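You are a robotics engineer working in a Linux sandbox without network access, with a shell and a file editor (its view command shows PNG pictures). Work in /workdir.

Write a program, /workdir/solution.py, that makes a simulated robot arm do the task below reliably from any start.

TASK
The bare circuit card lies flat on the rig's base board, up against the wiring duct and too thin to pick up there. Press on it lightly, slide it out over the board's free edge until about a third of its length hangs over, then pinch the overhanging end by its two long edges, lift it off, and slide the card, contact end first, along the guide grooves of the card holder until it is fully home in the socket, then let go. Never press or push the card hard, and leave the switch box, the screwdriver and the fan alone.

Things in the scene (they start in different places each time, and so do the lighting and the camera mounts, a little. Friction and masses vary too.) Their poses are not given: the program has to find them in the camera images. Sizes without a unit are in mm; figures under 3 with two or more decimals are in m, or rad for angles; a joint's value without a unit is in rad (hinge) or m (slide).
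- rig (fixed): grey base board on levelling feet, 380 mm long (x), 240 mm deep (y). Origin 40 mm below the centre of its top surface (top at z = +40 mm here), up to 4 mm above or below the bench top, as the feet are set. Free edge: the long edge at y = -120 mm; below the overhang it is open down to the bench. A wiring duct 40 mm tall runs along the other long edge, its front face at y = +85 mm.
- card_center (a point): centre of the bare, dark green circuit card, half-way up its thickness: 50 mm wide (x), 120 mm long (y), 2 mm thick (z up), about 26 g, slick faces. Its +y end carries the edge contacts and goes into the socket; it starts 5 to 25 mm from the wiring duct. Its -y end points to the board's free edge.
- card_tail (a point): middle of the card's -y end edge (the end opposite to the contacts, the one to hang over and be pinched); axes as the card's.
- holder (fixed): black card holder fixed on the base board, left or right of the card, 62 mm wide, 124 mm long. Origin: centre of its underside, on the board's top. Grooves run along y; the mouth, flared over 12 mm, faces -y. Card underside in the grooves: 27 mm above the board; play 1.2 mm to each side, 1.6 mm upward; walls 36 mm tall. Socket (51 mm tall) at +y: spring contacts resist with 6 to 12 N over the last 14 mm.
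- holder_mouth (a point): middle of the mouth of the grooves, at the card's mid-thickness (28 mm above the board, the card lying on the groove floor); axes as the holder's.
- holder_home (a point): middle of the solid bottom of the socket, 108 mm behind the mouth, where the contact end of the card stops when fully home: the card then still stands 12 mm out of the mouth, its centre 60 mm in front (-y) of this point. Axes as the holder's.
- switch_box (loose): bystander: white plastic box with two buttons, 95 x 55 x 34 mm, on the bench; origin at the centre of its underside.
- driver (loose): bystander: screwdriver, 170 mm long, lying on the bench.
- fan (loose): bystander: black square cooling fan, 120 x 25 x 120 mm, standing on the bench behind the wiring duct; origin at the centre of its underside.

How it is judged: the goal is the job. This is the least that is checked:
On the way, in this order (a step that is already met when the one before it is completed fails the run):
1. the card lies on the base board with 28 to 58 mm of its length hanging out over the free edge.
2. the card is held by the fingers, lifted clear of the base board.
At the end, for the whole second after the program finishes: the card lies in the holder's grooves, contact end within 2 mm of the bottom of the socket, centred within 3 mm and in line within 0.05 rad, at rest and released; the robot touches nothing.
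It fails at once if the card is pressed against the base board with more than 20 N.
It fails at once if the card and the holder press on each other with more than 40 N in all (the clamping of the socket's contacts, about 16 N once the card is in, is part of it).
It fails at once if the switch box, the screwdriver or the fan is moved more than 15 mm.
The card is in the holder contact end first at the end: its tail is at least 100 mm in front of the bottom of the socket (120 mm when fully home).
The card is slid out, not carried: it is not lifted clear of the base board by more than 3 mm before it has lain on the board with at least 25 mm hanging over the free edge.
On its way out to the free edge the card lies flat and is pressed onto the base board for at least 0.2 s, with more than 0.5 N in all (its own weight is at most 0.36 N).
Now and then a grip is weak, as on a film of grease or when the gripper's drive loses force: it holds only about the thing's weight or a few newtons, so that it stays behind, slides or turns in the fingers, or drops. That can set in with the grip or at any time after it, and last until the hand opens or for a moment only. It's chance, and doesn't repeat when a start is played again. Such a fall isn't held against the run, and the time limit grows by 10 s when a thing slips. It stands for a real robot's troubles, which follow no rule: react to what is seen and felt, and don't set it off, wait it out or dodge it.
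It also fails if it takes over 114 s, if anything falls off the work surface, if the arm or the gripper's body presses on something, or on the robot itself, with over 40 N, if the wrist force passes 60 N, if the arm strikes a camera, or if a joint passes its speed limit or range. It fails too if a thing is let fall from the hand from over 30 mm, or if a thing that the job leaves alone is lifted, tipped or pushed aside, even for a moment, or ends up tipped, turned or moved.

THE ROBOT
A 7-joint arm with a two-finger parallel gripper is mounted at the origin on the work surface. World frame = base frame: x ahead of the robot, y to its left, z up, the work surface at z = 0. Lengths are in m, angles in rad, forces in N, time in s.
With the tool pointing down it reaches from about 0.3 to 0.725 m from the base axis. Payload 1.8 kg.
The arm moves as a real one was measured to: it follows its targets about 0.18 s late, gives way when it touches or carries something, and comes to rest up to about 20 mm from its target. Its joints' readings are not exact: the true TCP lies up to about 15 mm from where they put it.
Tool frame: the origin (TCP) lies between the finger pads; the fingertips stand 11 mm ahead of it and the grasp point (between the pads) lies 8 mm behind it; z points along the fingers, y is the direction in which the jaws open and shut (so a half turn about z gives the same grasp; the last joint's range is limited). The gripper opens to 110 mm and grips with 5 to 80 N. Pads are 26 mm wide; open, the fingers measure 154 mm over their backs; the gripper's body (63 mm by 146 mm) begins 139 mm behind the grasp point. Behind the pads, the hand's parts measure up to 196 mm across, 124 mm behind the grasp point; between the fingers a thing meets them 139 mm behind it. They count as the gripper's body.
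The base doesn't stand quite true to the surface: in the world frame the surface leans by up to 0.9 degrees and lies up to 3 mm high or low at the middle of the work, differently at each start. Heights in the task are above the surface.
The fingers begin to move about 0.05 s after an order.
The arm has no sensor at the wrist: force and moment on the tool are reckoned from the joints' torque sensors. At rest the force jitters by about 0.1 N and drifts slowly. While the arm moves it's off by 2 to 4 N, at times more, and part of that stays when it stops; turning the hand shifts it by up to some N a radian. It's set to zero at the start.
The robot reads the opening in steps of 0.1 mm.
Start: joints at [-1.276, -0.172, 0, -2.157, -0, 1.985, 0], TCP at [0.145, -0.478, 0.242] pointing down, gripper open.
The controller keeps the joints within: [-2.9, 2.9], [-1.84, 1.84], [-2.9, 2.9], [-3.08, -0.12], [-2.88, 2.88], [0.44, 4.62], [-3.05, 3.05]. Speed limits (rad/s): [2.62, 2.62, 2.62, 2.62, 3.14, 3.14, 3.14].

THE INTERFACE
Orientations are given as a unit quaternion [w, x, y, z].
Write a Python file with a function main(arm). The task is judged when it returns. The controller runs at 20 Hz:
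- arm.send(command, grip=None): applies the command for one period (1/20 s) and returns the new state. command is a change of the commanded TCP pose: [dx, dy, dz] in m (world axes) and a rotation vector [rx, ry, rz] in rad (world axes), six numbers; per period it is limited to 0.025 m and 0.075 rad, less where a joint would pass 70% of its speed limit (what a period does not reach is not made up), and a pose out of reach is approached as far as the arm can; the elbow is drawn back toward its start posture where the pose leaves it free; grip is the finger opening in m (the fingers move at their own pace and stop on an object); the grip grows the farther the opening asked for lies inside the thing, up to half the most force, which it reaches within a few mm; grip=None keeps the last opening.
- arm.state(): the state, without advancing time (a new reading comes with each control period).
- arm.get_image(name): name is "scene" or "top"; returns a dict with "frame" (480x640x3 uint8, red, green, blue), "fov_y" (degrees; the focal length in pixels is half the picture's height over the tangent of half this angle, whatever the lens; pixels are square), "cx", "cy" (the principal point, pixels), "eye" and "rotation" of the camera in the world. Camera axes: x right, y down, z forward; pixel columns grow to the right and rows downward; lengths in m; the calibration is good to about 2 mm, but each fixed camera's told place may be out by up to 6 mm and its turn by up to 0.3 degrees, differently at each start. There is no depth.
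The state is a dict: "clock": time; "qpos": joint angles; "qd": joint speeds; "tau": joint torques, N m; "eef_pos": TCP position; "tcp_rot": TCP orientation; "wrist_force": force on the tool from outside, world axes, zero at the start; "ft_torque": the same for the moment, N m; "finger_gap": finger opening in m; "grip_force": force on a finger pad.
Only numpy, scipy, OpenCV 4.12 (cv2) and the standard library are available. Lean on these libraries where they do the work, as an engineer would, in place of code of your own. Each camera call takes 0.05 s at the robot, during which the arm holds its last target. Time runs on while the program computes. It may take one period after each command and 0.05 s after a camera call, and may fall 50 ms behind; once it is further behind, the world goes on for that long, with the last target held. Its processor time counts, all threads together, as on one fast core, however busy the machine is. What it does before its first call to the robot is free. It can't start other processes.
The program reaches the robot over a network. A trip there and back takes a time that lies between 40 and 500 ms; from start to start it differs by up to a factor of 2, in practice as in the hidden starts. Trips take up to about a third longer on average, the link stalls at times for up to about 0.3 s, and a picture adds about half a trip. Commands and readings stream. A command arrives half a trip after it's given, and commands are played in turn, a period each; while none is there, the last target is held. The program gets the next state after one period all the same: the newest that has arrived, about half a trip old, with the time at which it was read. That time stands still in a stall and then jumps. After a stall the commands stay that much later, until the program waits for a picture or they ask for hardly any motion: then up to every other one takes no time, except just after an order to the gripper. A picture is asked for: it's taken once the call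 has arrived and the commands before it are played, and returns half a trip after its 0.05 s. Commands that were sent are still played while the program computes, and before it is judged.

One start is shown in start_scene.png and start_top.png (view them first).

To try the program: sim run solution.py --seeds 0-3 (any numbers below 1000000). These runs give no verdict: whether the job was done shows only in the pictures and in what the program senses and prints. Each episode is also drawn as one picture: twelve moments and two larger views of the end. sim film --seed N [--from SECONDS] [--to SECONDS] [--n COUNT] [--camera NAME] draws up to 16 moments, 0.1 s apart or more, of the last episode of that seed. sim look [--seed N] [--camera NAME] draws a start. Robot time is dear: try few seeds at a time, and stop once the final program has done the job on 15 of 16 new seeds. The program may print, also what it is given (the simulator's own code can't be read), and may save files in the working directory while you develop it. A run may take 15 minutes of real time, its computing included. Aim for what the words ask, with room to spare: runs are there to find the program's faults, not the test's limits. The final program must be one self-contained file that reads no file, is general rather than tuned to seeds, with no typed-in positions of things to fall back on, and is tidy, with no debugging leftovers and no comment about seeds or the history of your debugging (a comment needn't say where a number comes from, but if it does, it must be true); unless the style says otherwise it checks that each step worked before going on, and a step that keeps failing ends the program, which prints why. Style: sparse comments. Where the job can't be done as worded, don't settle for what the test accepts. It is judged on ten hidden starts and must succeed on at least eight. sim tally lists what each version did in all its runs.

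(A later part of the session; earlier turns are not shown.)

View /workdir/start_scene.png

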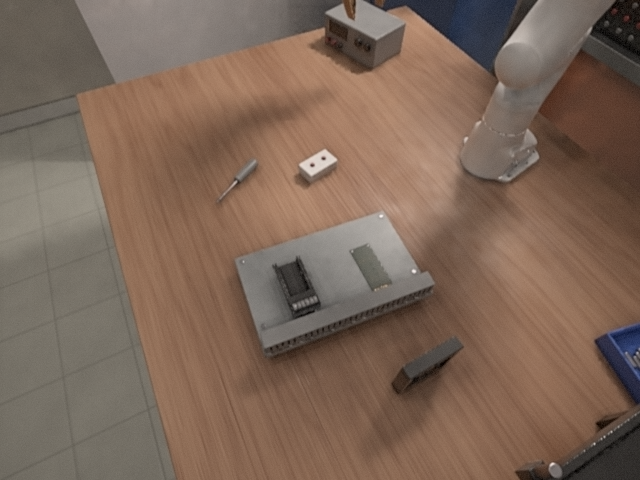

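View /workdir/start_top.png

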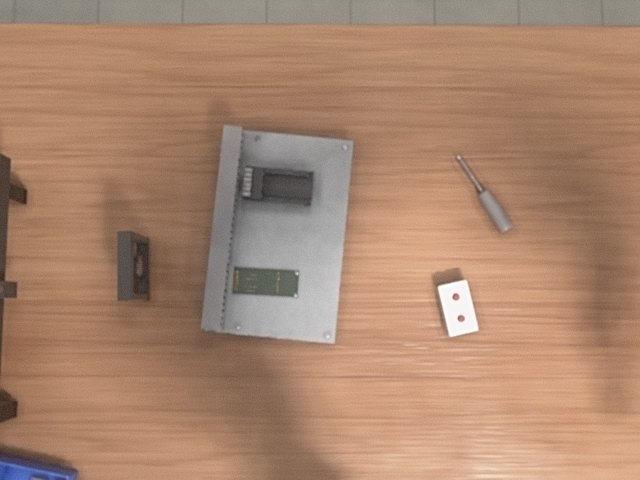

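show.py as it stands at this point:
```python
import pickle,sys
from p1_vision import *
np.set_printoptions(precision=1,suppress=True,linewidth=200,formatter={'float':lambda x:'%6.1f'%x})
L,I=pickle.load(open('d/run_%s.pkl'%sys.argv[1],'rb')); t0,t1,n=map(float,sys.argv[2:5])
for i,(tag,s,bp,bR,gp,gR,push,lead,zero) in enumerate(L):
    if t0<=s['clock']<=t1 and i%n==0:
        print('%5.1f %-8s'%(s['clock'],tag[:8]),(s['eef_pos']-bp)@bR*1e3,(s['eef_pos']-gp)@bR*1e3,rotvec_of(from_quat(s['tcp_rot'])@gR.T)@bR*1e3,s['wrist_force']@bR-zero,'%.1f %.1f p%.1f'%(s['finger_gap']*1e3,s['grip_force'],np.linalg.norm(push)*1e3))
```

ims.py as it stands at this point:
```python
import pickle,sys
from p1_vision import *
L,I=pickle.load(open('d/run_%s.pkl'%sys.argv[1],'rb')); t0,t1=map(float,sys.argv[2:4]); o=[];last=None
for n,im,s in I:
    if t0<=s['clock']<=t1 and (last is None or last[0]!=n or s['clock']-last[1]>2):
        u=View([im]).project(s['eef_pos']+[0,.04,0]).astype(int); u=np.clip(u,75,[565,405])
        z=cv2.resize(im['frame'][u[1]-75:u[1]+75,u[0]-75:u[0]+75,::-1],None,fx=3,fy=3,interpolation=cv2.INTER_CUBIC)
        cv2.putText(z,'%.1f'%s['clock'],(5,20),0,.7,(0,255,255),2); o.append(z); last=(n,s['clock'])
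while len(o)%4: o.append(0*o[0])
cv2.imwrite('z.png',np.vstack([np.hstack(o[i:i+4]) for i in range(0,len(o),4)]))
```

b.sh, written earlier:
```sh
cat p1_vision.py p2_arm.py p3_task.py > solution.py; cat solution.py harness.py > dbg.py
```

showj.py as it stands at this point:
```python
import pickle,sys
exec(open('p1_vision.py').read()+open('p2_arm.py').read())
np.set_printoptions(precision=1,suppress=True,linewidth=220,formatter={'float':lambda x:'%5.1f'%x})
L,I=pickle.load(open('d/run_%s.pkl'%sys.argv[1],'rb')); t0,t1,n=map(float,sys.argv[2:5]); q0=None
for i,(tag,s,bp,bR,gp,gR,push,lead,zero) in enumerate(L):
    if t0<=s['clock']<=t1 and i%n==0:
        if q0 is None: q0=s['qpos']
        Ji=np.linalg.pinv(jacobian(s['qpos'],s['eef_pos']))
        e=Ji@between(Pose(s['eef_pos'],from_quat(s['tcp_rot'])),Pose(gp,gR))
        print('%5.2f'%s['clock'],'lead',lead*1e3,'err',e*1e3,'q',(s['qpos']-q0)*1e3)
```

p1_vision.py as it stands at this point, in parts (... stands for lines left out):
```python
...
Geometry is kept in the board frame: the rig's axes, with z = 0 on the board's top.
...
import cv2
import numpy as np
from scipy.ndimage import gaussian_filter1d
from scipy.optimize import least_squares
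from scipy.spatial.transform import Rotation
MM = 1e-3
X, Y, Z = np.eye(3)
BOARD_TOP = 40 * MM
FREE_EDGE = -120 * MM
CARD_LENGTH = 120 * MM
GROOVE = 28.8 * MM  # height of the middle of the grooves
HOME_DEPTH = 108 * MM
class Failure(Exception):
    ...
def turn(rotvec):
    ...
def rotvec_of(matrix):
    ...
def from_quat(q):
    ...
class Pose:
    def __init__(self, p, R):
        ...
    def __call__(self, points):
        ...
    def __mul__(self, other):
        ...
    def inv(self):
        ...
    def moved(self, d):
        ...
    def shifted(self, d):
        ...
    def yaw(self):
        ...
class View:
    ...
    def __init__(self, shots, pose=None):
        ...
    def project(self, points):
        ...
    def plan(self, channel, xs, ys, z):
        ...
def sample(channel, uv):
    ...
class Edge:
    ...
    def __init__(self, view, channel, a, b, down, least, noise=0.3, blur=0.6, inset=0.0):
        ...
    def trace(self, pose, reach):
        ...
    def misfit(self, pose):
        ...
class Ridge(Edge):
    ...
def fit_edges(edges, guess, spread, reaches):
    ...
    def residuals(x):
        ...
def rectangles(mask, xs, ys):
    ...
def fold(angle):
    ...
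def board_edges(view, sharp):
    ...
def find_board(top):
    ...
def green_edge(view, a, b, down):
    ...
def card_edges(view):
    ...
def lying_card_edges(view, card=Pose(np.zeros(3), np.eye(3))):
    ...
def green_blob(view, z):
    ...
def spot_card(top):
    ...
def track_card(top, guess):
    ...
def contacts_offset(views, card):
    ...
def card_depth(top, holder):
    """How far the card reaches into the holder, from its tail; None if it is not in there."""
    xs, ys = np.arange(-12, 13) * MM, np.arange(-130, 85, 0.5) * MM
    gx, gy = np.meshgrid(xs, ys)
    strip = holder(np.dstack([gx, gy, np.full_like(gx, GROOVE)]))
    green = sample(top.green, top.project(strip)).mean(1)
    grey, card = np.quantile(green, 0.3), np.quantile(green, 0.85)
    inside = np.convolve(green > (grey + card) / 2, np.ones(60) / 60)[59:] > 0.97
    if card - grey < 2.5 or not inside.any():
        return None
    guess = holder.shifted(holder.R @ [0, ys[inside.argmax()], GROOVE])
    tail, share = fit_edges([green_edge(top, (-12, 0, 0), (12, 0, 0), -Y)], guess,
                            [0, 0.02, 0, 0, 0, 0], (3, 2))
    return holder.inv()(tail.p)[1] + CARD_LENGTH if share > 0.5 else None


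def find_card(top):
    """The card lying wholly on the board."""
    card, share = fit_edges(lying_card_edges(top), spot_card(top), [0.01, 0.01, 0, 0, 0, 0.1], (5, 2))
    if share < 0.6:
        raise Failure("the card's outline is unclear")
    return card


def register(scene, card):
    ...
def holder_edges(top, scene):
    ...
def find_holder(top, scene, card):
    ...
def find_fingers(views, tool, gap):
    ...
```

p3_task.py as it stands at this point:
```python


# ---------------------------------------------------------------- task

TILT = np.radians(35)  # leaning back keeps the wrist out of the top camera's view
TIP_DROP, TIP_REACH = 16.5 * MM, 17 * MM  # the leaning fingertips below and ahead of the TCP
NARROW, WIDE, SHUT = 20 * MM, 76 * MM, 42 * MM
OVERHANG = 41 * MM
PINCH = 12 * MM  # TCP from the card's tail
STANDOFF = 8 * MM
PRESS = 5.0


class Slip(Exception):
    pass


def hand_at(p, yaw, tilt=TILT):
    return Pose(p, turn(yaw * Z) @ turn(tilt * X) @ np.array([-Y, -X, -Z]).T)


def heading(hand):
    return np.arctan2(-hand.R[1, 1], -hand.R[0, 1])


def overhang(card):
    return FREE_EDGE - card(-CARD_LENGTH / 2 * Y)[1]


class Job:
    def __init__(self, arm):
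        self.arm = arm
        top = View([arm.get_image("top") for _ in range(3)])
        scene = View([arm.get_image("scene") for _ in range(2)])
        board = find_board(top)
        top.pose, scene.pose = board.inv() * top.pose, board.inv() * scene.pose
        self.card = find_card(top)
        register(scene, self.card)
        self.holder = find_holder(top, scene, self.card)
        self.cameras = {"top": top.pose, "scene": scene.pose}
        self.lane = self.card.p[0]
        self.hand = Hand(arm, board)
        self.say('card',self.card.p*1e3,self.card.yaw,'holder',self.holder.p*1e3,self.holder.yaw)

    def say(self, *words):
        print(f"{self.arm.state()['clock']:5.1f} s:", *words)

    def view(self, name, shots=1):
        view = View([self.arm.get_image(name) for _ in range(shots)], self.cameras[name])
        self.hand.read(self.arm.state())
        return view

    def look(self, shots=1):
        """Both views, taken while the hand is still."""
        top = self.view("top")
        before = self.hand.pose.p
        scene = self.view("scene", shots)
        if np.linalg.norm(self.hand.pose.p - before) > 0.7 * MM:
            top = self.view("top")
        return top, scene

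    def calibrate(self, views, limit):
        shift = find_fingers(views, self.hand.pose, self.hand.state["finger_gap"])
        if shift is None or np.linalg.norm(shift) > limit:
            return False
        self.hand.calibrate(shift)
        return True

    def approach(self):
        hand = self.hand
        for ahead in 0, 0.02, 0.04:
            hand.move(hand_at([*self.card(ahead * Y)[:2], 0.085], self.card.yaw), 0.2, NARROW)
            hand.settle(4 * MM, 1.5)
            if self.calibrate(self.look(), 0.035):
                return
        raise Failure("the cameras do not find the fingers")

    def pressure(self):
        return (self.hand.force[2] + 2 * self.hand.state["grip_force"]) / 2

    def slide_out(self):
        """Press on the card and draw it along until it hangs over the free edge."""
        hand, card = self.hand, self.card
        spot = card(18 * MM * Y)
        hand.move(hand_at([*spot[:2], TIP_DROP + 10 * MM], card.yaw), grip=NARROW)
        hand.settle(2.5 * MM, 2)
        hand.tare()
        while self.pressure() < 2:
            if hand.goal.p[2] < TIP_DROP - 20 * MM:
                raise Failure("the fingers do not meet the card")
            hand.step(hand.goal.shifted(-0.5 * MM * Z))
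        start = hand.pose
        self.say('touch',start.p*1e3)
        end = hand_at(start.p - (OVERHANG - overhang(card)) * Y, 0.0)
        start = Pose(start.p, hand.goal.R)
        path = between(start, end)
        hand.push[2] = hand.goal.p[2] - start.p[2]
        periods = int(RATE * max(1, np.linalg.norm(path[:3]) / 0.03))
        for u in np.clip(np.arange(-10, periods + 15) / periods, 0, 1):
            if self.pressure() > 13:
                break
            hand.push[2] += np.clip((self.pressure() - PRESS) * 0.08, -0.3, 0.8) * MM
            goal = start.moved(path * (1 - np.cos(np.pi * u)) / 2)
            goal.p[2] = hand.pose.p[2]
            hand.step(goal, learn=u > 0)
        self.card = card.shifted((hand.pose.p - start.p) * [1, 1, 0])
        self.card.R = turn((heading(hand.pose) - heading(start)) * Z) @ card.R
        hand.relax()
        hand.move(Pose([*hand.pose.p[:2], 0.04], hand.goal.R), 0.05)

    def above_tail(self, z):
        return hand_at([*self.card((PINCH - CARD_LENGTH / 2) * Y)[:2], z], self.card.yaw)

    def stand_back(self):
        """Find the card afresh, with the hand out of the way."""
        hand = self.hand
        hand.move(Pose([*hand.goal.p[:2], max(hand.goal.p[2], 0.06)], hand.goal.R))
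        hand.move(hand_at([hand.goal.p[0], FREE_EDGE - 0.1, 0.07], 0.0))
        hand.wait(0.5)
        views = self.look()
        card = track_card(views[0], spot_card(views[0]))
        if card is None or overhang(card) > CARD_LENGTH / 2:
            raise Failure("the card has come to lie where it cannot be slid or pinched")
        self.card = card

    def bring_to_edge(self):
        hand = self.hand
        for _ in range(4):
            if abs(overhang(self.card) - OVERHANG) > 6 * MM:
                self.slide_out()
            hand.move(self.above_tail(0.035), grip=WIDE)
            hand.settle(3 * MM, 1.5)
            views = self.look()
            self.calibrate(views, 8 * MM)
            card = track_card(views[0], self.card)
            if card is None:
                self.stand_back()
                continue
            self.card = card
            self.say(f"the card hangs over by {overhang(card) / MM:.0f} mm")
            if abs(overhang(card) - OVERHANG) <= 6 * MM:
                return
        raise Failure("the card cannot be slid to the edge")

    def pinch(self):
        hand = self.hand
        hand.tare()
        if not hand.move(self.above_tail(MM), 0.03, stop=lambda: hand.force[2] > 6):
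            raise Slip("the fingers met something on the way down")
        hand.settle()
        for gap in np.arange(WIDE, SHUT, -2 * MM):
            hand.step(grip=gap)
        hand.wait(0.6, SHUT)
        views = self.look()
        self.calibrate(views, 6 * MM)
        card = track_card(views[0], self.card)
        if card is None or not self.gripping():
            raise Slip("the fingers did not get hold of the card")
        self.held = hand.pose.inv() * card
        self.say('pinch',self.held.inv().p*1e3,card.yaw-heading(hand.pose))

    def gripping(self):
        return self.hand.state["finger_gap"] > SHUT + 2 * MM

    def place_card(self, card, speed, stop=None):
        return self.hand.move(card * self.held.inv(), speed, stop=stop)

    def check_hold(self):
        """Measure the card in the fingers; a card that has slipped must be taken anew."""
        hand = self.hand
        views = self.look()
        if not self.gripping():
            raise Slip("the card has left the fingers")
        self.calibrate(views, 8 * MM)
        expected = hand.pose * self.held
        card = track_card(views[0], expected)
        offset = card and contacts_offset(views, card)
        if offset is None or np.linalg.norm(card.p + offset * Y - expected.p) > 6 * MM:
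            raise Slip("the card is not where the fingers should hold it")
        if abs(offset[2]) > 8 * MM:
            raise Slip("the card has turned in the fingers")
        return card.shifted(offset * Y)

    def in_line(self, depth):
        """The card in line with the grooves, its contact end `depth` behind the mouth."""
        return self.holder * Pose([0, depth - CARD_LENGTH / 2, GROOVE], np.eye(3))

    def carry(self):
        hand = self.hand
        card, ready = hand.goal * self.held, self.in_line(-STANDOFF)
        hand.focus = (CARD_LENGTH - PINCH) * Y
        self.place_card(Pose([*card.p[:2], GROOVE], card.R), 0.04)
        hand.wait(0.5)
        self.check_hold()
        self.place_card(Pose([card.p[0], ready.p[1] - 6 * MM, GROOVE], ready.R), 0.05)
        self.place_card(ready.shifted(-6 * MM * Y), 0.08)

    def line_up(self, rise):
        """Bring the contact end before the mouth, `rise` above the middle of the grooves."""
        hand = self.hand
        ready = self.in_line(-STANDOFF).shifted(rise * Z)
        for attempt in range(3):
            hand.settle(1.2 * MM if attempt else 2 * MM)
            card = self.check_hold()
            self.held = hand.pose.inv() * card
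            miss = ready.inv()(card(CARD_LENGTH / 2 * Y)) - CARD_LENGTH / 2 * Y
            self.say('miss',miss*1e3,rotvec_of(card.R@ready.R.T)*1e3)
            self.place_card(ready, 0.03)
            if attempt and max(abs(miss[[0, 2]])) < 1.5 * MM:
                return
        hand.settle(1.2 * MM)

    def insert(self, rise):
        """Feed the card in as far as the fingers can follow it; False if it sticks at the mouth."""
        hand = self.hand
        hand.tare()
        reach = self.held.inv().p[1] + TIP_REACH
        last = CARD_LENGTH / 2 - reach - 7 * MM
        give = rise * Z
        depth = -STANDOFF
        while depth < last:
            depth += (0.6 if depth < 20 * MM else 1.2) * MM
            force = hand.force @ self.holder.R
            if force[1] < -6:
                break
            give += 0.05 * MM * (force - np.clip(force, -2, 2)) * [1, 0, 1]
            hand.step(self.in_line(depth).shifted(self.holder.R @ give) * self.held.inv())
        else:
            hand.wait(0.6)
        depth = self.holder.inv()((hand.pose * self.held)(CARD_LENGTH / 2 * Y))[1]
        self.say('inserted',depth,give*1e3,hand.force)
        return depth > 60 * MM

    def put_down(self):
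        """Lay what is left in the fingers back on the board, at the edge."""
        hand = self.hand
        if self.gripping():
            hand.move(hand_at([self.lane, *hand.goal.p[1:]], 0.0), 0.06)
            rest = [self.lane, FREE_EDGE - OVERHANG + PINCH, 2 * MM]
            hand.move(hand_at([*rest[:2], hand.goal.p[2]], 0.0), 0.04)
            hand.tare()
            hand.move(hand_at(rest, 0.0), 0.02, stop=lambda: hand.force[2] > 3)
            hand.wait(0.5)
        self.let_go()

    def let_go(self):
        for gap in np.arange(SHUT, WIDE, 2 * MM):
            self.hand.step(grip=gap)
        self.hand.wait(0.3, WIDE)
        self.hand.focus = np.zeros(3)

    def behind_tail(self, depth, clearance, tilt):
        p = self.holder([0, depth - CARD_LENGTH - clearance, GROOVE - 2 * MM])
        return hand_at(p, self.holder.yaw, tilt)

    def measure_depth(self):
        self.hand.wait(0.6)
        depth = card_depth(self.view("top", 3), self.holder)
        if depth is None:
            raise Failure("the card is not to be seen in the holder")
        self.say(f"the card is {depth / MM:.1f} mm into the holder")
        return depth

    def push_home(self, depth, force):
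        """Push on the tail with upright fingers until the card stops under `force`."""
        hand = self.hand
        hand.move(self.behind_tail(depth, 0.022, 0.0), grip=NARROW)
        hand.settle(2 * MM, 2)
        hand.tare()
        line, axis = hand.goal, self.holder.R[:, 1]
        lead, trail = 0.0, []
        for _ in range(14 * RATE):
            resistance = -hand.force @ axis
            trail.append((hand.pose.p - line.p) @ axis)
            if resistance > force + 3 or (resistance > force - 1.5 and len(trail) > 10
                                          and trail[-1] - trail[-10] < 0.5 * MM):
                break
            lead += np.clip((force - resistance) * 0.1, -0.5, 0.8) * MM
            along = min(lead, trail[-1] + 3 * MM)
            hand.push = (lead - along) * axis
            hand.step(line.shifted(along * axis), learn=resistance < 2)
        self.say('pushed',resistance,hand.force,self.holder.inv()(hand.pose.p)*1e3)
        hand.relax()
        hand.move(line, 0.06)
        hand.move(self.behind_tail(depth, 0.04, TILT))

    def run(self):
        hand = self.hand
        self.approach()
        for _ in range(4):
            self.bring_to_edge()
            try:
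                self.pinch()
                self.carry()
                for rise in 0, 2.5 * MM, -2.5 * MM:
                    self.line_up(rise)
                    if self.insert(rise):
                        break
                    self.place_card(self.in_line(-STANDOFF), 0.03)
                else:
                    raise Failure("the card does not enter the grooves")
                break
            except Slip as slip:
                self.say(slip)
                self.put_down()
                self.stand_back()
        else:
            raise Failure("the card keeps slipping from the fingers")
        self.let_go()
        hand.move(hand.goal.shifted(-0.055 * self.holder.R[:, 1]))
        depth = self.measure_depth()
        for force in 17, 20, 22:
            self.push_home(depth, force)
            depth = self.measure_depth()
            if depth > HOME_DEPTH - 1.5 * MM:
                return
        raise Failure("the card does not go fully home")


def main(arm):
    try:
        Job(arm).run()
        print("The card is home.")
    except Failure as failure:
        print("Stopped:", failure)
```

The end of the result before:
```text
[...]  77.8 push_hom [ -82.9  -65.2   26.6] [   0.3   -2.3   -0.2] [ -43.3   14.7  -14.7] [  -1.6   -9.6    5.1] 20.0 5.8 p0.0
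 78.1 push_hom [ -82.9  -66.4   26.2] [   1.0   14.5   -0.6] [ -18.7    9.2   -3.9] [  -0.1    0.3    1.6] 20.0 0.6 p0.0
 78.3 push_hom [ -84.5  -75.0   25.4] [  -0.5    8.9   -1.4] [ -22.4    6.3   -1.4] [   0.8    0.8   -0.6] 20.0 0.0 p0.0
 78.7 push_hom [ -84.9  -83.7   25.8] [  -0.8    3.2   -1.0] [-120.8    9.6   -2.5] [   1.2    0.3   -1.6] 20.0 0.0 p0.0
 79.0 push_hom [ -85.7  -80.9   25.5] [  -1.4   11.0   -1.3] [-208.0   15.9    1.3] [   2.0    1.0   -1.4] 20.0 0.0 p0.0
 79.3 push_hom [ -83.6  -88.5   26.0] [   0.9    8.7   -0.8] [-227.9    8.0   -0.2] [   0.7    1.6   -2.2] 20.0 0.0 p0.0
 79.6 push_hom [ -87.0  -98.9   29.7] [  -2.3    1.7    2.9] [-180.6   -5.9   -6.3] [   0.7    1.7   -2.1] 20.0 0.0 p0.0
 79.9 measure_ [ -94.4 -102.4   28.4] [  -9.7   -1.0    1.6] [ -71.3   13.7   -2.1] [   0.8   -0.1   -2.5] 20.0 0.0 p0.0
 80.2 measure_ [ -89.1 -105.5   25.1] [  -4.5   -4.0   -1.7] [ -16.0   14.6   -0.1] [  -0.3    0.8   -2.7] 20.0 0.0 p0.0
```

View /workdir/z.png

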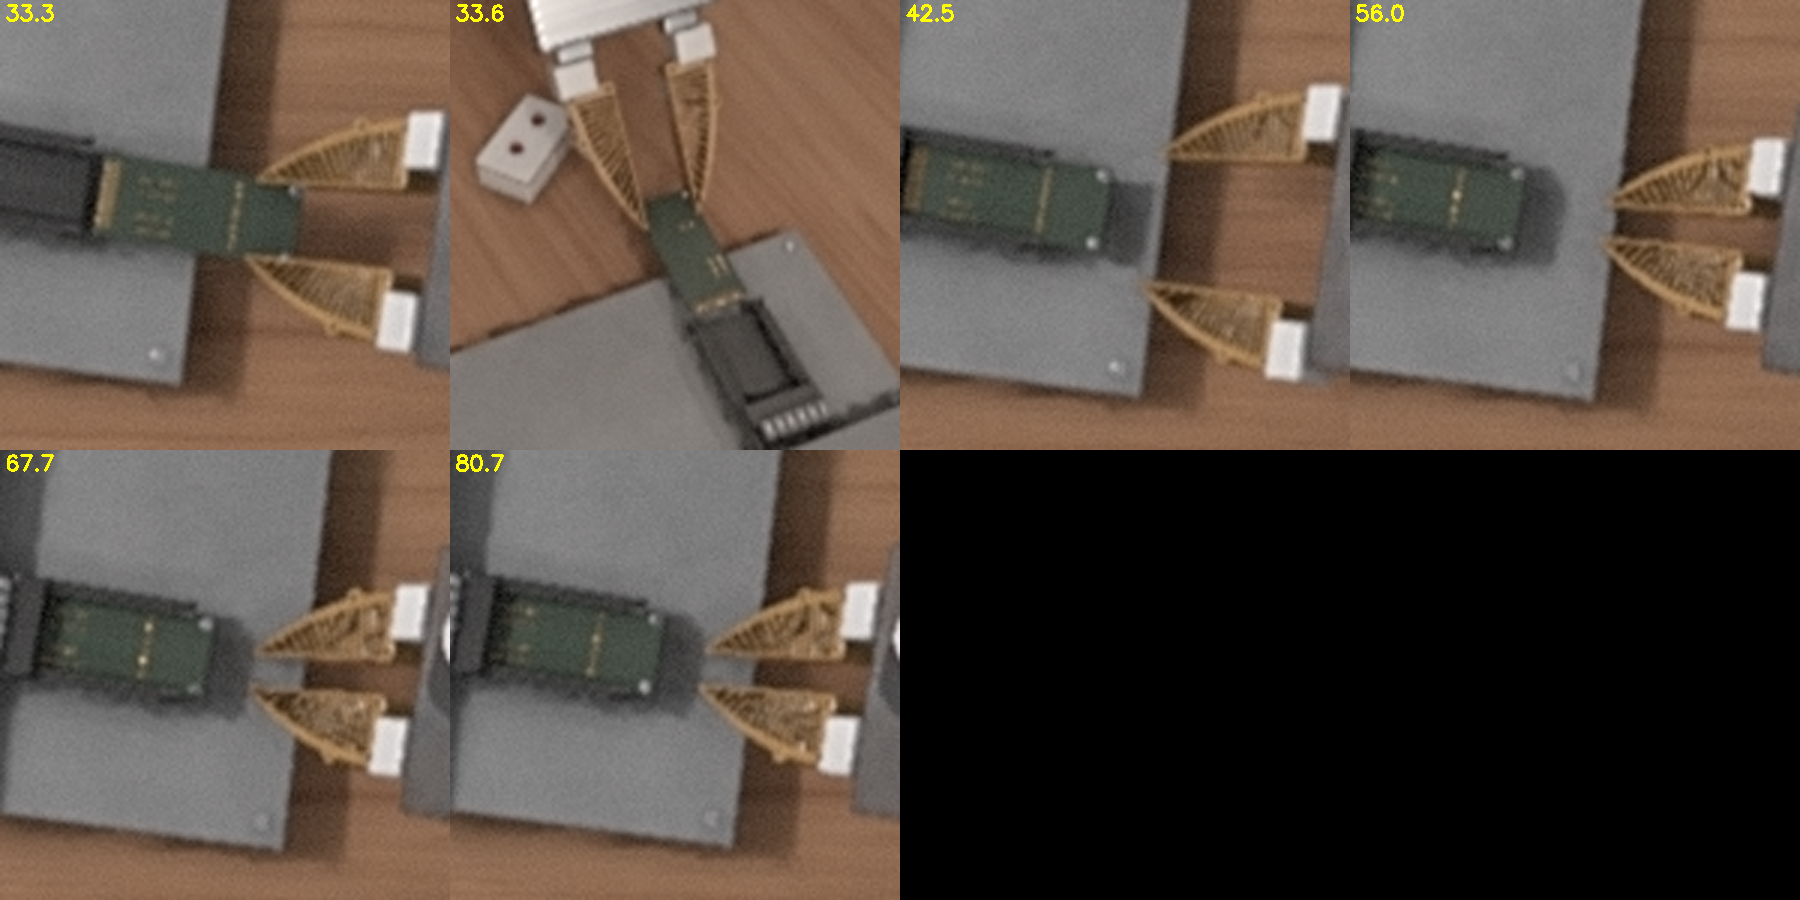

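```bash
cd /workdir; python3 - <<'E'
s=open('p1_vision.py').read()
s=s.replace('from its tail; None','from its gold line; None')
a=s.index('    guess = holder.shifted(holder.R @ [0, ys'); b=s.index('def find_card')
s=s[:a]+'''    guess = holder * Pose([0, ys[inside.argmax()] + CARD_LENGTH / 2, GROOVE], np.eye(3))
    line = Ridge(top, top.light + top.warm, (-17, -22, 0), (17, -22, 0), Y, 1.5)
    seen, share = fit_edges([line], guess, [0, 0.02, 0, 0, 0, 0], (5, 2))
    return holder.inv()(seen.p)[1] + CARD_LENGTH / 2 if share > 0.5 else None


'''+s[b:]
open('p1_vision.py','w').write(s)
s=open('p3_task.py').read()
s=s.replace('''            hand.push = (lead - along) * axis
''','''            across = hand.force + resistance * axis
            give += 0.08 * MM * (across - np.clip(across, -1.5, 1.5))
            hand.push = (lead - along) * axis + give
''').replace('lead, trail = 0.0, []','lead, give, trail = 0.0, np.zeros(3), []').replace('''        hand.relax()
        hand.move(line, 0.06)
''','''        for push in np.linspace(hand.push, np.zeros(3), 15):
            hand.push = push
            hand.step(learn=False)
        hand.move(hand.goal.shifted(-0.015 * axis), 0.04)
''').replace('17, 20, 22','16.5, 19').replace("hand.move(self.behind_tail(depth, 0.04, TILT))","hand.move(self.behind_tail(HOME_DEPTH, 0.055, TILT))").replace('depth, 0.022, 0.0','depth, 0.02, 0.0')
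open('p3_task.py','w').write(s)
E
sh b.sh; sim run dbg.py --seeds 3-5
```

```text
seed 3: ran (54.36 s, 0.47 s of it while the program computed)
  peaks (forces smoothed over 0.04 s; joint_speed as a share of its limit): {'wrist_N': 15.24, 'joint_speed': 0.28}
  printed:
    holder 0.6740766763687134 -0.09499999999999992 -0.05199999999999996 -2.7755575615628914e-17 0.7848101265822784
      1.4 s: card [88.2  1.9  1. ] -0.037927388983731124 holder [-93.6 -52.4   0. ] 0.004112013549529155
    fingers [-3.  4. -2.] [12.8 11.2]
     10.1 s: touch [86.8 19.2 13.7]
    fingers [0.  0.5 3. ] [17.8 12.8]
    track 1.0 [ 2.5 -3.4  0. ] [  0.   0. -16.]
     18.0 s: the card hangs over by 37 mm
    fingers [0.  0.5 2.5] [17.9 16.1]
    track 1.0 [-0.5  0.8  0. ] [ 0.   0.  -9.8]
     21.8 s: pinch [  1.  -48.4   2.6] -0.010543947131867602
    fingers [ 0.5 -0.5 -1.5] [16.7 15.8]
    track 1.0 [-0.7  1.1  0. ] [ 0.   0.  -0.1]
    gold 1.0 [0.  0.4 1.7]
    fingers [1.5 0.  3. ] [15.4 14.4]
    track 1.0 [-0.4  1.6  0. ] [-0.   0.   3.7]
    gold 1.0 [0.  0.2 0.5]
     27.9 s: miss [ 0.3 -4.4  2.6] [-0.6  1.7  5.6]
    fingers [0. 1. 0.] [15.8 14. ]
    track 0.9090909090909091 [-0.6  0.6  0. ] [-0.  -0.  -5.1]
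    gold 1.0 [ 0.  -0.   4.7]
     30.3 s: miss [-0.9  1.3 -0.8] [-5.3  3.1 -7.3]
     36.3 s: inserted 0.08640670457292585 [-0.  0.  0.] [-0.5 -0.5 -0.8]
     39.6 s: the card is 83.4 mm into the holder
     48.8 s: pushed 15.067272882596827 [ -0.1 -15.1   1.5] [ -0.6 -17.6  26.7]
     52.9 s: the card is 108.2 mm into the holder
    The card is home.
    log 4127276
seed 4: ran (13.3 s, 0.33 s of it while the program computed)
  peaks (forces smoothed over 0.04 s; joint_speed as a share of its limit): {'wrist_N': 2.47, 'joint_speed': 0.18}
  printed:
    holder 0.8177291750907898 -0.0789999999999999 -0.05199999999999996 -2.7755575615628914e-17 0.9240506329113924
      2.0 s: card [92.9  9.8  1. ] -0.03947344626354751 holder [-79.6 -52.1   0. ] -0.0064103663841640485
    fingers [-11.5   5.5  -4. ] [6.1 5.9]
    fingers [-12.    5.5  -7. ] [4.8 7.3]
    fingers [-12.5   6.   -8.5] [4.5 6.9]
    Stopped: the cameras do not find the fingers
    log 4184310
seed 5: ran (79.23 s, 0.53 s of it while the program computed)
  peaks (forces smoothed over 0.04 s; joint_speed as a share of its limit): {'wrist_N': 15.12, 'joint_speed': 0.24}
  printed:
    holder 0.6911010146141052 0.07027370186888943 -0.042999999999999955 -0.025000000000000022 0.8227848101265823
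      2.1 s: card [-93.7   9.1   1. ] -0.05528178513905363 holder [ 69.2 -44.1   0. ] -0.031943948219208027
    fingers [-7.5  8.  -6. ] [14.  14.1]
     10.9 s: touch [-91.7  27.6  17.4]
    fingers [1. 2. 0.] [16.5 15.6]
    track 1.0 [ 2.5 -2.2  0. ] [  0.    0.  -20.4]
     20.0 s: the card hangs over by 37 mm
    fingers [ 0.5 -2.   1.5] [17.4 17.2]
    track 1.0 [2.8 1.8 0. ] [ 0.   0.  -6.1]
     24.2 s: the fingers did not get hold of the card
    track 1.0 [0.9 1.  0. ] [  0.    0.  -33.8]
     32.4 s: touch [-84.6 -76.7  17. ]
    fingers [0.  1.5 0. ] [15.5 15.8]
    track 1.0 [ 0.6 -1.3  0. ] [  0.    0.  -31.1]
     38.3 s: the card hangs over by 38 mm
    fingers [ 0.5 -1.   1. ] [18.3 17.2]
    track 1.0 [ 2.  -0.7  0. ] [0. 0. 7.]
     44.3 s: pinch [ -0.1 -47.9   2.9] 0.008968301018890436
    fingers [-0.5  0.5  1. ] [16.8 16.4]
    track 1.0 [ 0.5 -0.4  0. ] [-0.  -0.   2.6]
    gold 1.0 [ 0.   0.2 -4.7]
    fingers [-0.5 -1.  -2. ] [15.8 17. ]
    track 1.0 [-0.   2.3  0. ] [ 0.  -0.   0.7]
    gold 1.0 [ 0.  -1.4  0.1]
     52.1 s: miss [-0.6 -6.1 -2.4] [ 1.9  3.4 -3.4]
    fingers [ 0.5  0.  -1.5] [15.7 15.9]
    track 1.0 [-0.1  0.8  0. ] [-0. -0.  2.]
    gold 1.0 [ 0.  -1.   0.4]
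     54.8 s: miss [ 1.3 -0.2 -0.5] [ 3.3  0.  -4.5]
     60.7 s: inserted 0.08543675011498908 [ 0.   0.  -0.1] [-0.   0.9 -1.9]
     64.5 s: the card is 84.8 mm into the holder
     73.1 s: pushed 15.006937904223474 [ -0.3 -15.    1.8] [  0.5 -19.3  27.1]
     77.7 s: the card is 107.7 mm into the holder
    The card is home.
    log 4168295
seed 3 drawn, picture: /workdir/pics/film_14_3.png
seed 4 drawn, picture: /workdir/pics/film_14_4.png
seed 5 drawn, picture: /workdir/pics/film_14_5.png
3 run
```

```bash
cd /workdir; python3 show.py 4168295 21 27 2;python3 ims.py 4184310 3 120; cp z.png z2.png; python3 ims.py 4168295 18 30
```

View /workdir/z2.png

View /workdir/pics/film_14_5.png

```text
 21.0 pinch    [ -92.0 -141.7   21.4] [  -1.0    2.9   17.9] [  -6.0   -1.8    9.0] [  -0.5   -0.7    1.1] 76.0 0.0 p0.0
 21.1 pinch    [ -92.1 -142.5   17.1] [  -1.1    2.4   15.5] [  -5.6   -1.6    7.4] [   0.2   -0.7    0.6] 76.0 0.0 p0.0
 21.2 pinch    [ -92.2 -143.7   12.4] [  -1.2    1.2   11.4] [  -4.8   -1.2    4.8] [   0.2   -1.2    1.0] 76.0 0.0 p0.0
 21.3 pinch    [ -92.3 -144.8    8.4] [  -1.3    0.1    7.4] [  -4.3   -0.7    2.2] [   1.1   -1.0    1.5] 76.0 0.0 p0.0
 21.4 pinch    [ -92.5 -145.7    4.7] [  -1.5   -0.7    3.7] [  -4.4    0.1    0.2] [   1.1   -0.4    1.3] 76.0 0.0 p0.0
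 21.5 pinch    [ -92.6 -146.0    1.7] [  -1.5   -1.1    0.7] [  -4.6    1.1   -0.9] [   1.0    0.2    1.3] 76.0 0.0 p0.0
 21.6 pinch    [ -92.1 -146.1    0.7] [  -1.1   -1.2   -0.3] [  -4.5    1.4   -1.0] [   0.9    0.1    1.0] 76.0 0.0 p0.0
 21.7 pinch    [ -91.4 -146.0    0.3] [  -0.4   -1.1   -0.7] [  -4.3    1.2   -1.0] [   1.0   -0.1    1.2] 76.0 0.0 p0.0
 21.8 pinch    [ -90.8 -145.9    0.4] [   0.2   -1.0   -0.6] [  -3.9    0.5   -1.0] [   1.0    0.2    0.9] 76.0 0.0 p0.0
 21.9 pinch    [ -90.5 -145.8    0.5] [   0.5   -0.9   -0.5] [  -3.6    0.1   -0.9] [   0.9    0.2    0.8] 76.0 0.0 p0.0
 22.0 pinch    [ -90.3 -145.6    0.6] [   0.7   -0.7   -0.4] [  -3.4   -0.3   -0.4] [   1.0   -0.0    0.6] 76.0 0.0 p0.0
 22.1 pinch    [ -90.3 -144.8    0.7] [   0.8    0.1   -0.3] [  -3.1   -0.5    1.1] [   1.2   -0.0    0.7] 76.0 0.0 p0.0
 22.2 pinch    [ -90.3 -144.2    0.8] [   0.8    0.7   -0.2] [  -2.7   -0.6    1.9] [   1.0    0.2    0.3] 76.0 0.0 p0.0
 22.3 pinch    [ -90.3 -144.1    0.9] [   0.8    0.8   -0.1] [  -2.5   -0.8    2.1] [   1.1    0.4    0.1] 73.6 0.0 p0.0
 22.4 pinch    [ -90.7 -144.1    2.2] [   0.3    0.8    1.2] [  -2.9   -2.4    1.9] [   1.1    0.2    0.3] 69.2 0.0 p0.0
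 22.5 pinch    [ -91.2 -144.2    3.6] [  -0.1    0.7    2.6] [  -3.5   -4.4    1.7] [   0.7    0.2    0.5] 65.9 0.0 p0.0
 22.6 pinch    [ -91.6 -144.7    5.2] [  -0.5    0.3    4.2] [  -4.3   -6.5    0.8] [   0.1    0.4    0.3] 61.5 0.0 p0.0
 22.7 pinch    [ -91.8 -145.4    5.8] [  -0.8   -0.5    4.8] [  -4.7   -7.4   -0.8] [   0.3    0.7    0.2] 57.6 0.0 p0.0
 22.8 pinch    [ -91.9 -146.0    5.9] [  -0.9   -1.1    4.9] [  -4.7   -7.4   -2.1] [   0.4    0.8    0.1] 53.9 0.0 p0.0
 22.9 pinch    [ -91.9 -146.3    6.0] [  -0.9   -1.4    5.0] [  -4.6   -7.4   -2.7] [   0.4    0.8    0.1] 49.3 0.6 p0.0
 23.0 pinch    [ -91.9 -146.2    5.7] [  -0.9   -1.3    4.7] [  -4.3   -7.0   -2.6] [   0.1    0.7    0.7] 45.6 21.8 p0.0
 23.1 pinch    [ -91.6 -146.1    4.7] [  -0.6   -1.2    3.7] [  -3.4   -5.5   -2.6] [  -0.4    0.4    1.4] 43.3 40.0 p0.0
 23.2 pinch    [ -91.1 -145.8    3.9] [  -0.0   -0.9    2.9] [  -2.5   -4.6   -2.3] [  -0.8   -0.3    2.7] 43.5 40.0 p0.0
 23.3 pinch    [ -90.4 -145.5    3.8] [   0.6   -0.6    2.8] [  -2.2   -5.1   -1.6] [  -1.2   -0.2    3.1] 43.5 40.0 p0.0
 24.3 let_go   [ -88.0 -146.5    5.4] [   2.6    0.4    2.9] [  -0.6   -6.7    0.1] [  -1.7   -0.8    3.2] 43.5 40.0 p0.0
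 24.4 let_go   [ -88.0 -146.5    5.4] [   2.6    0.4    2.9] [  -0.6   -6.6    0.1] [  -1.8   -0.9    3.2] 43.5 40.0 p0.0
 24.5 let_go   [ -88.0 -146.5    5.4] [   2.6    0.4    2.9] [  -0.6   -6.6    0.1] [  -1.8   -0.8    3.3] 43.5 40.0 p0.0
 24.6 let_go   [ -87.9 -146.5    5.4] [   2.6    0.4    2.9] [  -0.5   -6.6    0.0] [  -1.8   -0.5    3.2] 44.4 32.5 p0.0
 24.7 let_go   [ -88.0 -146.6    5.4] [   2.6    0.4    2.9] [  -0.4   -6.6   -0.1] [  -1.1   -0.1    2.1] 47.4 7.1 p0.0
 24.8 let_go   [ -88.4 -146.7    4.7] [   2.2    0.3    2.2] [   0.1   -5.0   -0.6] [  -0.2   -0.1    0.4] 50.8 0.0 p0.0
 24.9 let_go   [ -89.4 -146.9    2.9] [   1.2   -0.0    0.4] [   1.1   -1.4   -1.8] [  -0.2   -0.0   -0.5] 54.8 0.0 p0.0
 25.0 let_go   [ -90.0 -147.1    1.8] [   0.5   -0.1   -0.7] [   1.9    1.0   -2.5] [  -0.2   -0.1   -0.3] 58.2 0.0 p0.0
 25.1 let_go   [ -90.5 -147.1    1.0] [   0.0   -0.1   -1.5] [   2.5    2.6   -2.9] [   0.4   -0.1   -0.1] 62.5 0.0 p0.0
 25.2 let_go   [ -90.6 -147.0    0.9] [  -0.0   -0.1   -1.6] [   2.8    2.9   -2.9] [   0.5   -0.3   -0.2] 66.5 0.0 p0.0
 25.3 let_go   [ -90.5 -146.9    1.0] [  -0.0    0.1   -1.5] [   3.0    2.8   -2.8] [   0.2   -0.3   -0.2] 70.4 0.0 p0.0
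 25.4 stand_ba [ -90.5 -146.7    1.0] [  -0.0    0.2   -2.2] [   3.3    2.7   -2.7] [   0.2   -0.3   -0.3] 74.7 0.0 p0.0
 25.5 stand_ba [ -90.4 -146.8    1.3] [   0.2    0.2   -7.5] [   3.3    2.2   -2.7] [  -0.1   -0.2   -0.6] 75.8 0.0 p0.0
 25.6 stand_ba [ -89.6 -147.0    2.7] [   0.9   -0.1  -16.1] [   2.5   -0.7   -2.7] [  -0.3   -0.1   -0.2] 75.9 0.0 p0.0
 25.7 stand_ba [ -88.9 -147.3    4.7] [   1.6   -0.3  -26.6] [   1.3   -4.4   -2.7] [  -0.1    0.2   -0.2] 76.0 0.0 p0.0
 25.8 stand_ba [ -88.6 -147.4    6.0] [   1.9   -0.5  -37.7] [   0.5   -6.8   -2.6] [  -0.7   -0.2   -0.7] 76.0 0.0 p0.0
 25.9 stand_ba [ -88.8 -147.6    8.6] [   1.7   -0.7  -45.1] [  -1.4   -7.5   -1.0] [  -0.3    0.0   -1.1] 76.0 0.0 p0.0
 26.0 stand_ba [ -91.5 -146.9   14.9] [  -0.9   -0.0  -44.4] [  -0.9    1.4    2.5] [   0.2    0.0   -1.9] 76.0 0.0 p0.0
 26.1 stand_ba [ -92.9 -146.1   25.6] [  -2.4    1.4  -34.5] [   0.4    5.9    4.3] [   0.3   -0.2   -1.5] 76.0 0.0 p0.0
 26.2 stand_ba [ -93.1 -145.6   36.7] [  -2.6    6.2  -24.0] [   1.0    5.9    2.5] [  -0.4    0.0   -0.7] 76.0 0.0 p0.0
 26.3 stand_ba [ -92.9 -145.1   52.3] [  -2.4   14.8   -9.5] [   0.9    2.8   -2.0] [  -0.4    0.2   -1.1] 76.0 0.0 p0.0
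 26.4 stand_ba [ -92.6 -145.2   61.8] [  -2.1   25.8   -1.5] [   0.5   -0.7   -8.1] [   0.6    1.1   -0.1] 76.0 0.0 p0.0
 26.5 stand_ba [ -92.2 -145.9   67.1] [  -1.7   37.6    2.1] [  -0.3   -3.9  -14.6] [   0.2    1.5    0.1] 76.0 0.0 p0.0
 26.6 stand_ba [ -92.8 -148.9   68.2] [  -2.3   47.1    1.5] [  -2.1   -3.5  -20.1] [  -0.1    2.5   -0.8] 76.0 0.0 p0.0
 26.7 stand_ba [ -94.1 -154.3   68.7] [  -3.6   52.7    0.5] [  -4.4   -0.2  -25.2] [  -0.2    2.4   -0.5] 76.0 0.0 p0.0
 26.8 stand_ba [ -95.2 -161.8   70.0] [  -4.7   53.3    0.6] [  -6.5    3.3  -29.4] [  -1.9    2.8   -0.3] 76.0 0.0 p0.0
 26.9 stand_ba [ -95.3 -175.4   71.8] [  -4.8   44.1    1.8] [  -6.3    1.1  -22.8] [  -1.4    3.5    0.3] 76.0 0.0 p0.0
 27.0 stand_ba [ -94.5 -186.5   71.9] [  -4.0   33.5    1.9] [  -4.4   -0.6  -16.2] [  -0.6    1.7   -0.4] 76.0 0.0 p0.0
```

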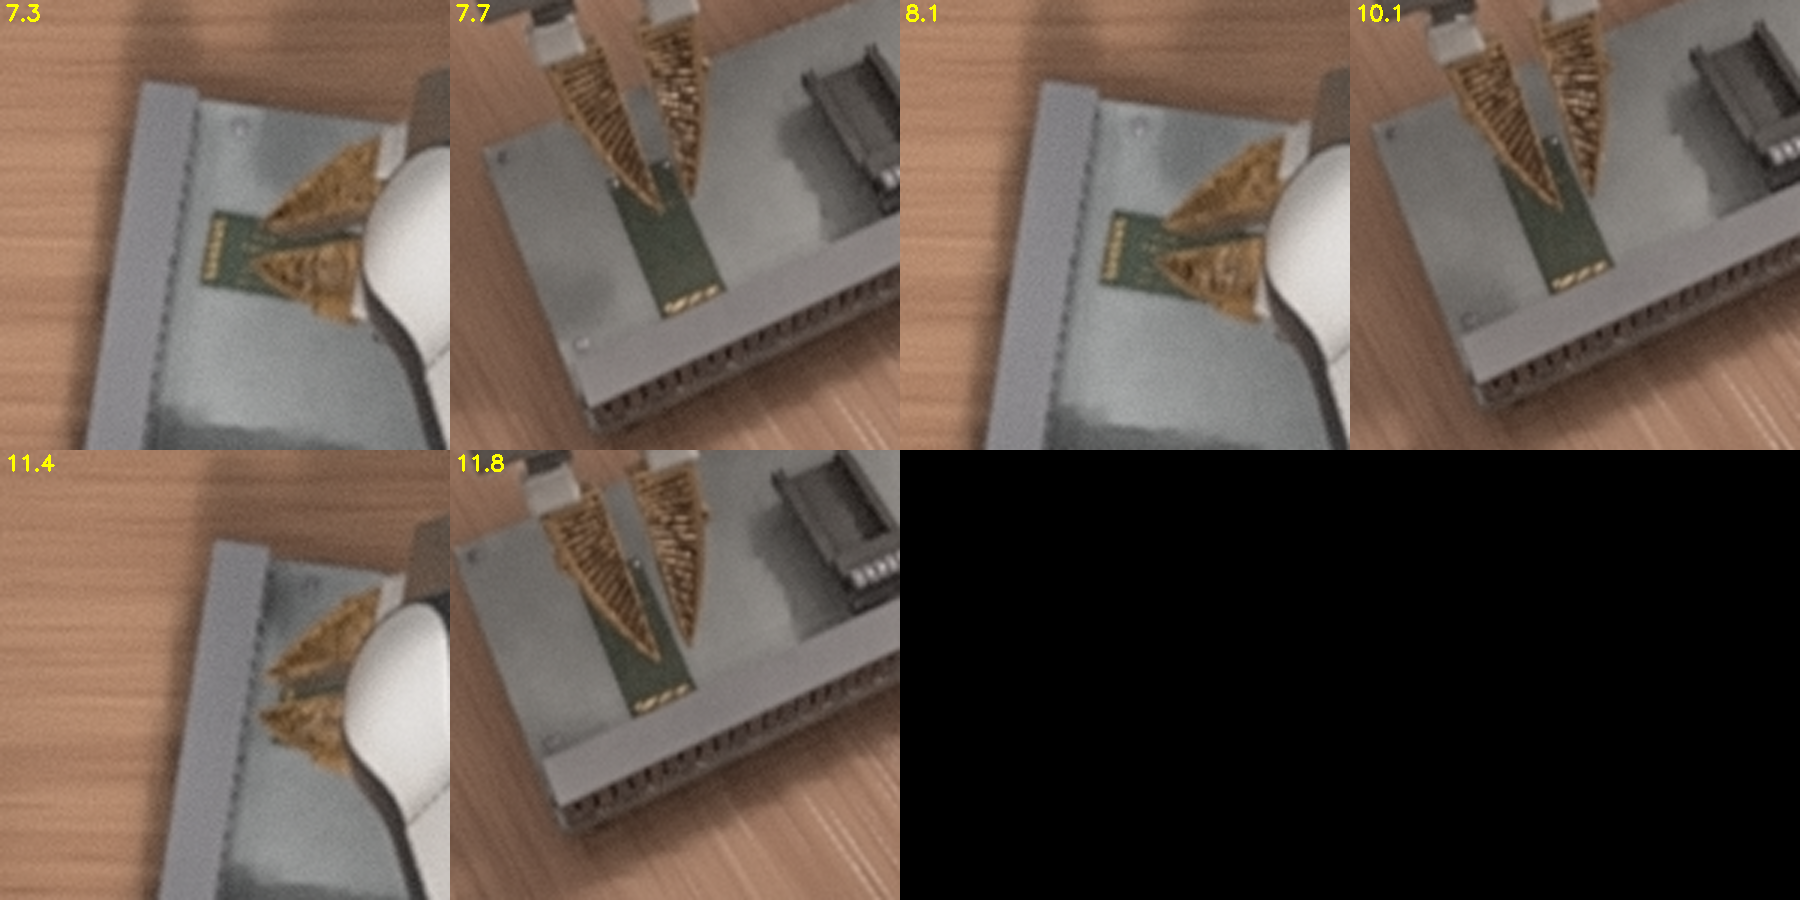

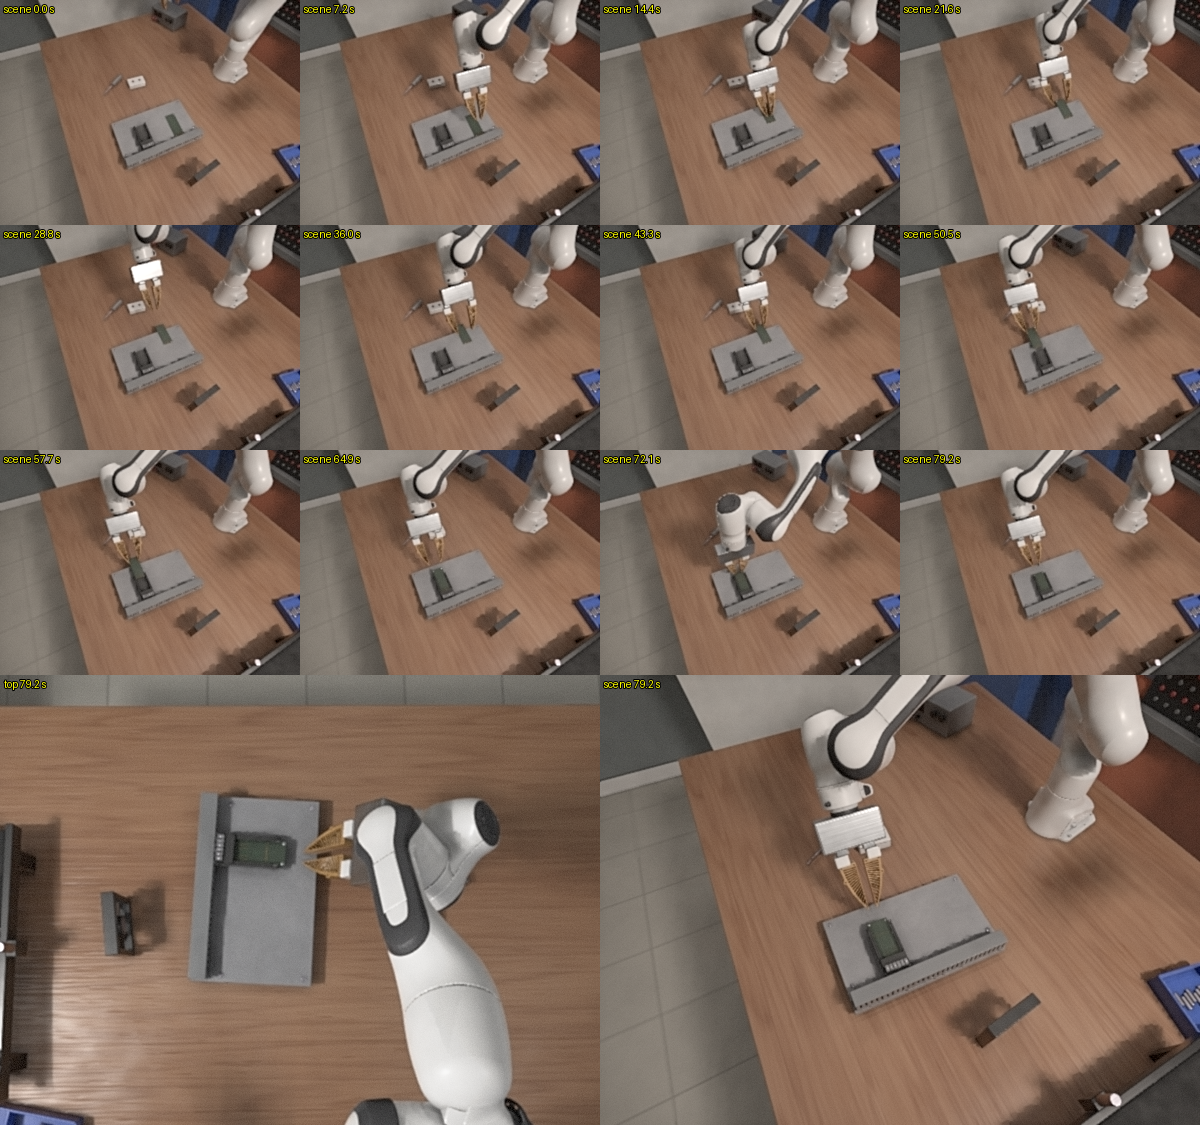

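```bash
cd /workdir; cat > t13.py <<'E'
import pickle,sys,glob
exec(open('p1_vision.py').read()+open('p2_arm.py').read())
np.set_printoptions(precision=2,suppress=True,linewidth=220,formatter={'float':lambda x:'%5.2f'%x})
for f in sorted(glob.glob('d/run_*')):
    L,I=pickle.load(open(f,'rb')); S=[];R=[]
    for i,(tag,s,bp,bR,gp,gR,push,lead,zero) in enumerate(L):
        J=jacobian(s['qpos'],s['eef_pos']);P=Pose(s['eef_pos'],from_quat(s['tcp_rot']))
        fl=np.vstack([J[:3]-np.cross(J[3:].T,FLANGE*P.R[:,2]).T,J[3:]]);K=np.diag(JOINT_SPRINGS)+fl.T*FLANGE_SPRING@fl
        S.append(Pose(gp,gR).moved(J@np.linalg.solve(K,lead)).shifted(bR@push))
        if 100<i<len(L)-2 and s['grip_force'] in(0,) or (100<i<len(L)-2 and tag in('carry','line_up')):
            v=(L[i+1][1]['qpos']-L[i-1][1]['qpos'])*1e4
            if np.linalg.norm(between(S[i-4],S[i-12])[:3])<.004 and L[i+1][1]['clock']-L[i-12][1]['clock']<.75:
                R.append(np.r_[v,K@np.linalg.pinv(J)@between(P,S[i-8]),(s['eef_pos']-bp)@bR[:,0],s['tau'][1]])
    R=np.array(R)
    for side in(-1,1):
        r=R[R[:,14]*side>0]
        if len(r)<10: continue
        print(f[6:13],side,'tau2 %.0f'%r[:,15].mean(),*['%s'%np.array([np.median(r[m,7+j]) if m.sum()>2 else np.nan for j in range(7) for m in[(r[:,j]*sg>2)&(r[:,j]*sg<25)]]) for sg in(1,-1)])
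E
python3 t13.py
```

```text
4127276 -1 tau2 -35 [-0.01  0.20   nan  1.76   nan  0.75  0.47] [  nan -2.09  0.16 -0.28 -0.45 -0.70   nan]
4127276 1 tau2 -52 [  nan -0.33  0.66  1.85   nan   nan   nan] [-0.97 -2.28   nan -0.21   nan   nan   nan]
4147281 -1 tau2 -31 [ 0.05  0.09  0.19  1.82  1.33  0.95  0.50] [-0.55 -2.20  0.07 -0.29 -0.52 -0.36 -0.55]
4147281 1 tau2 -47 [-0.33  0.07  0.31  1.73  0.82  0.72   nan] [-0.67 -2.23  0.76 -0.23 -0.50 -0.65   nan]
4168295 -1 tau2 -33 [ 0.21  0.25 -0.09  1.74  1.21  0.46   nan] [-0.28 -2.01   nan -0.46 -0.47 -0.70 -0.52]
4168295 1 tau2 -48 [  nan  0.02  0.32   nan   nan   nan   nan] [-0.55 -2.44 -0.39 -0.22 -0.59 -0.65   nan]
```

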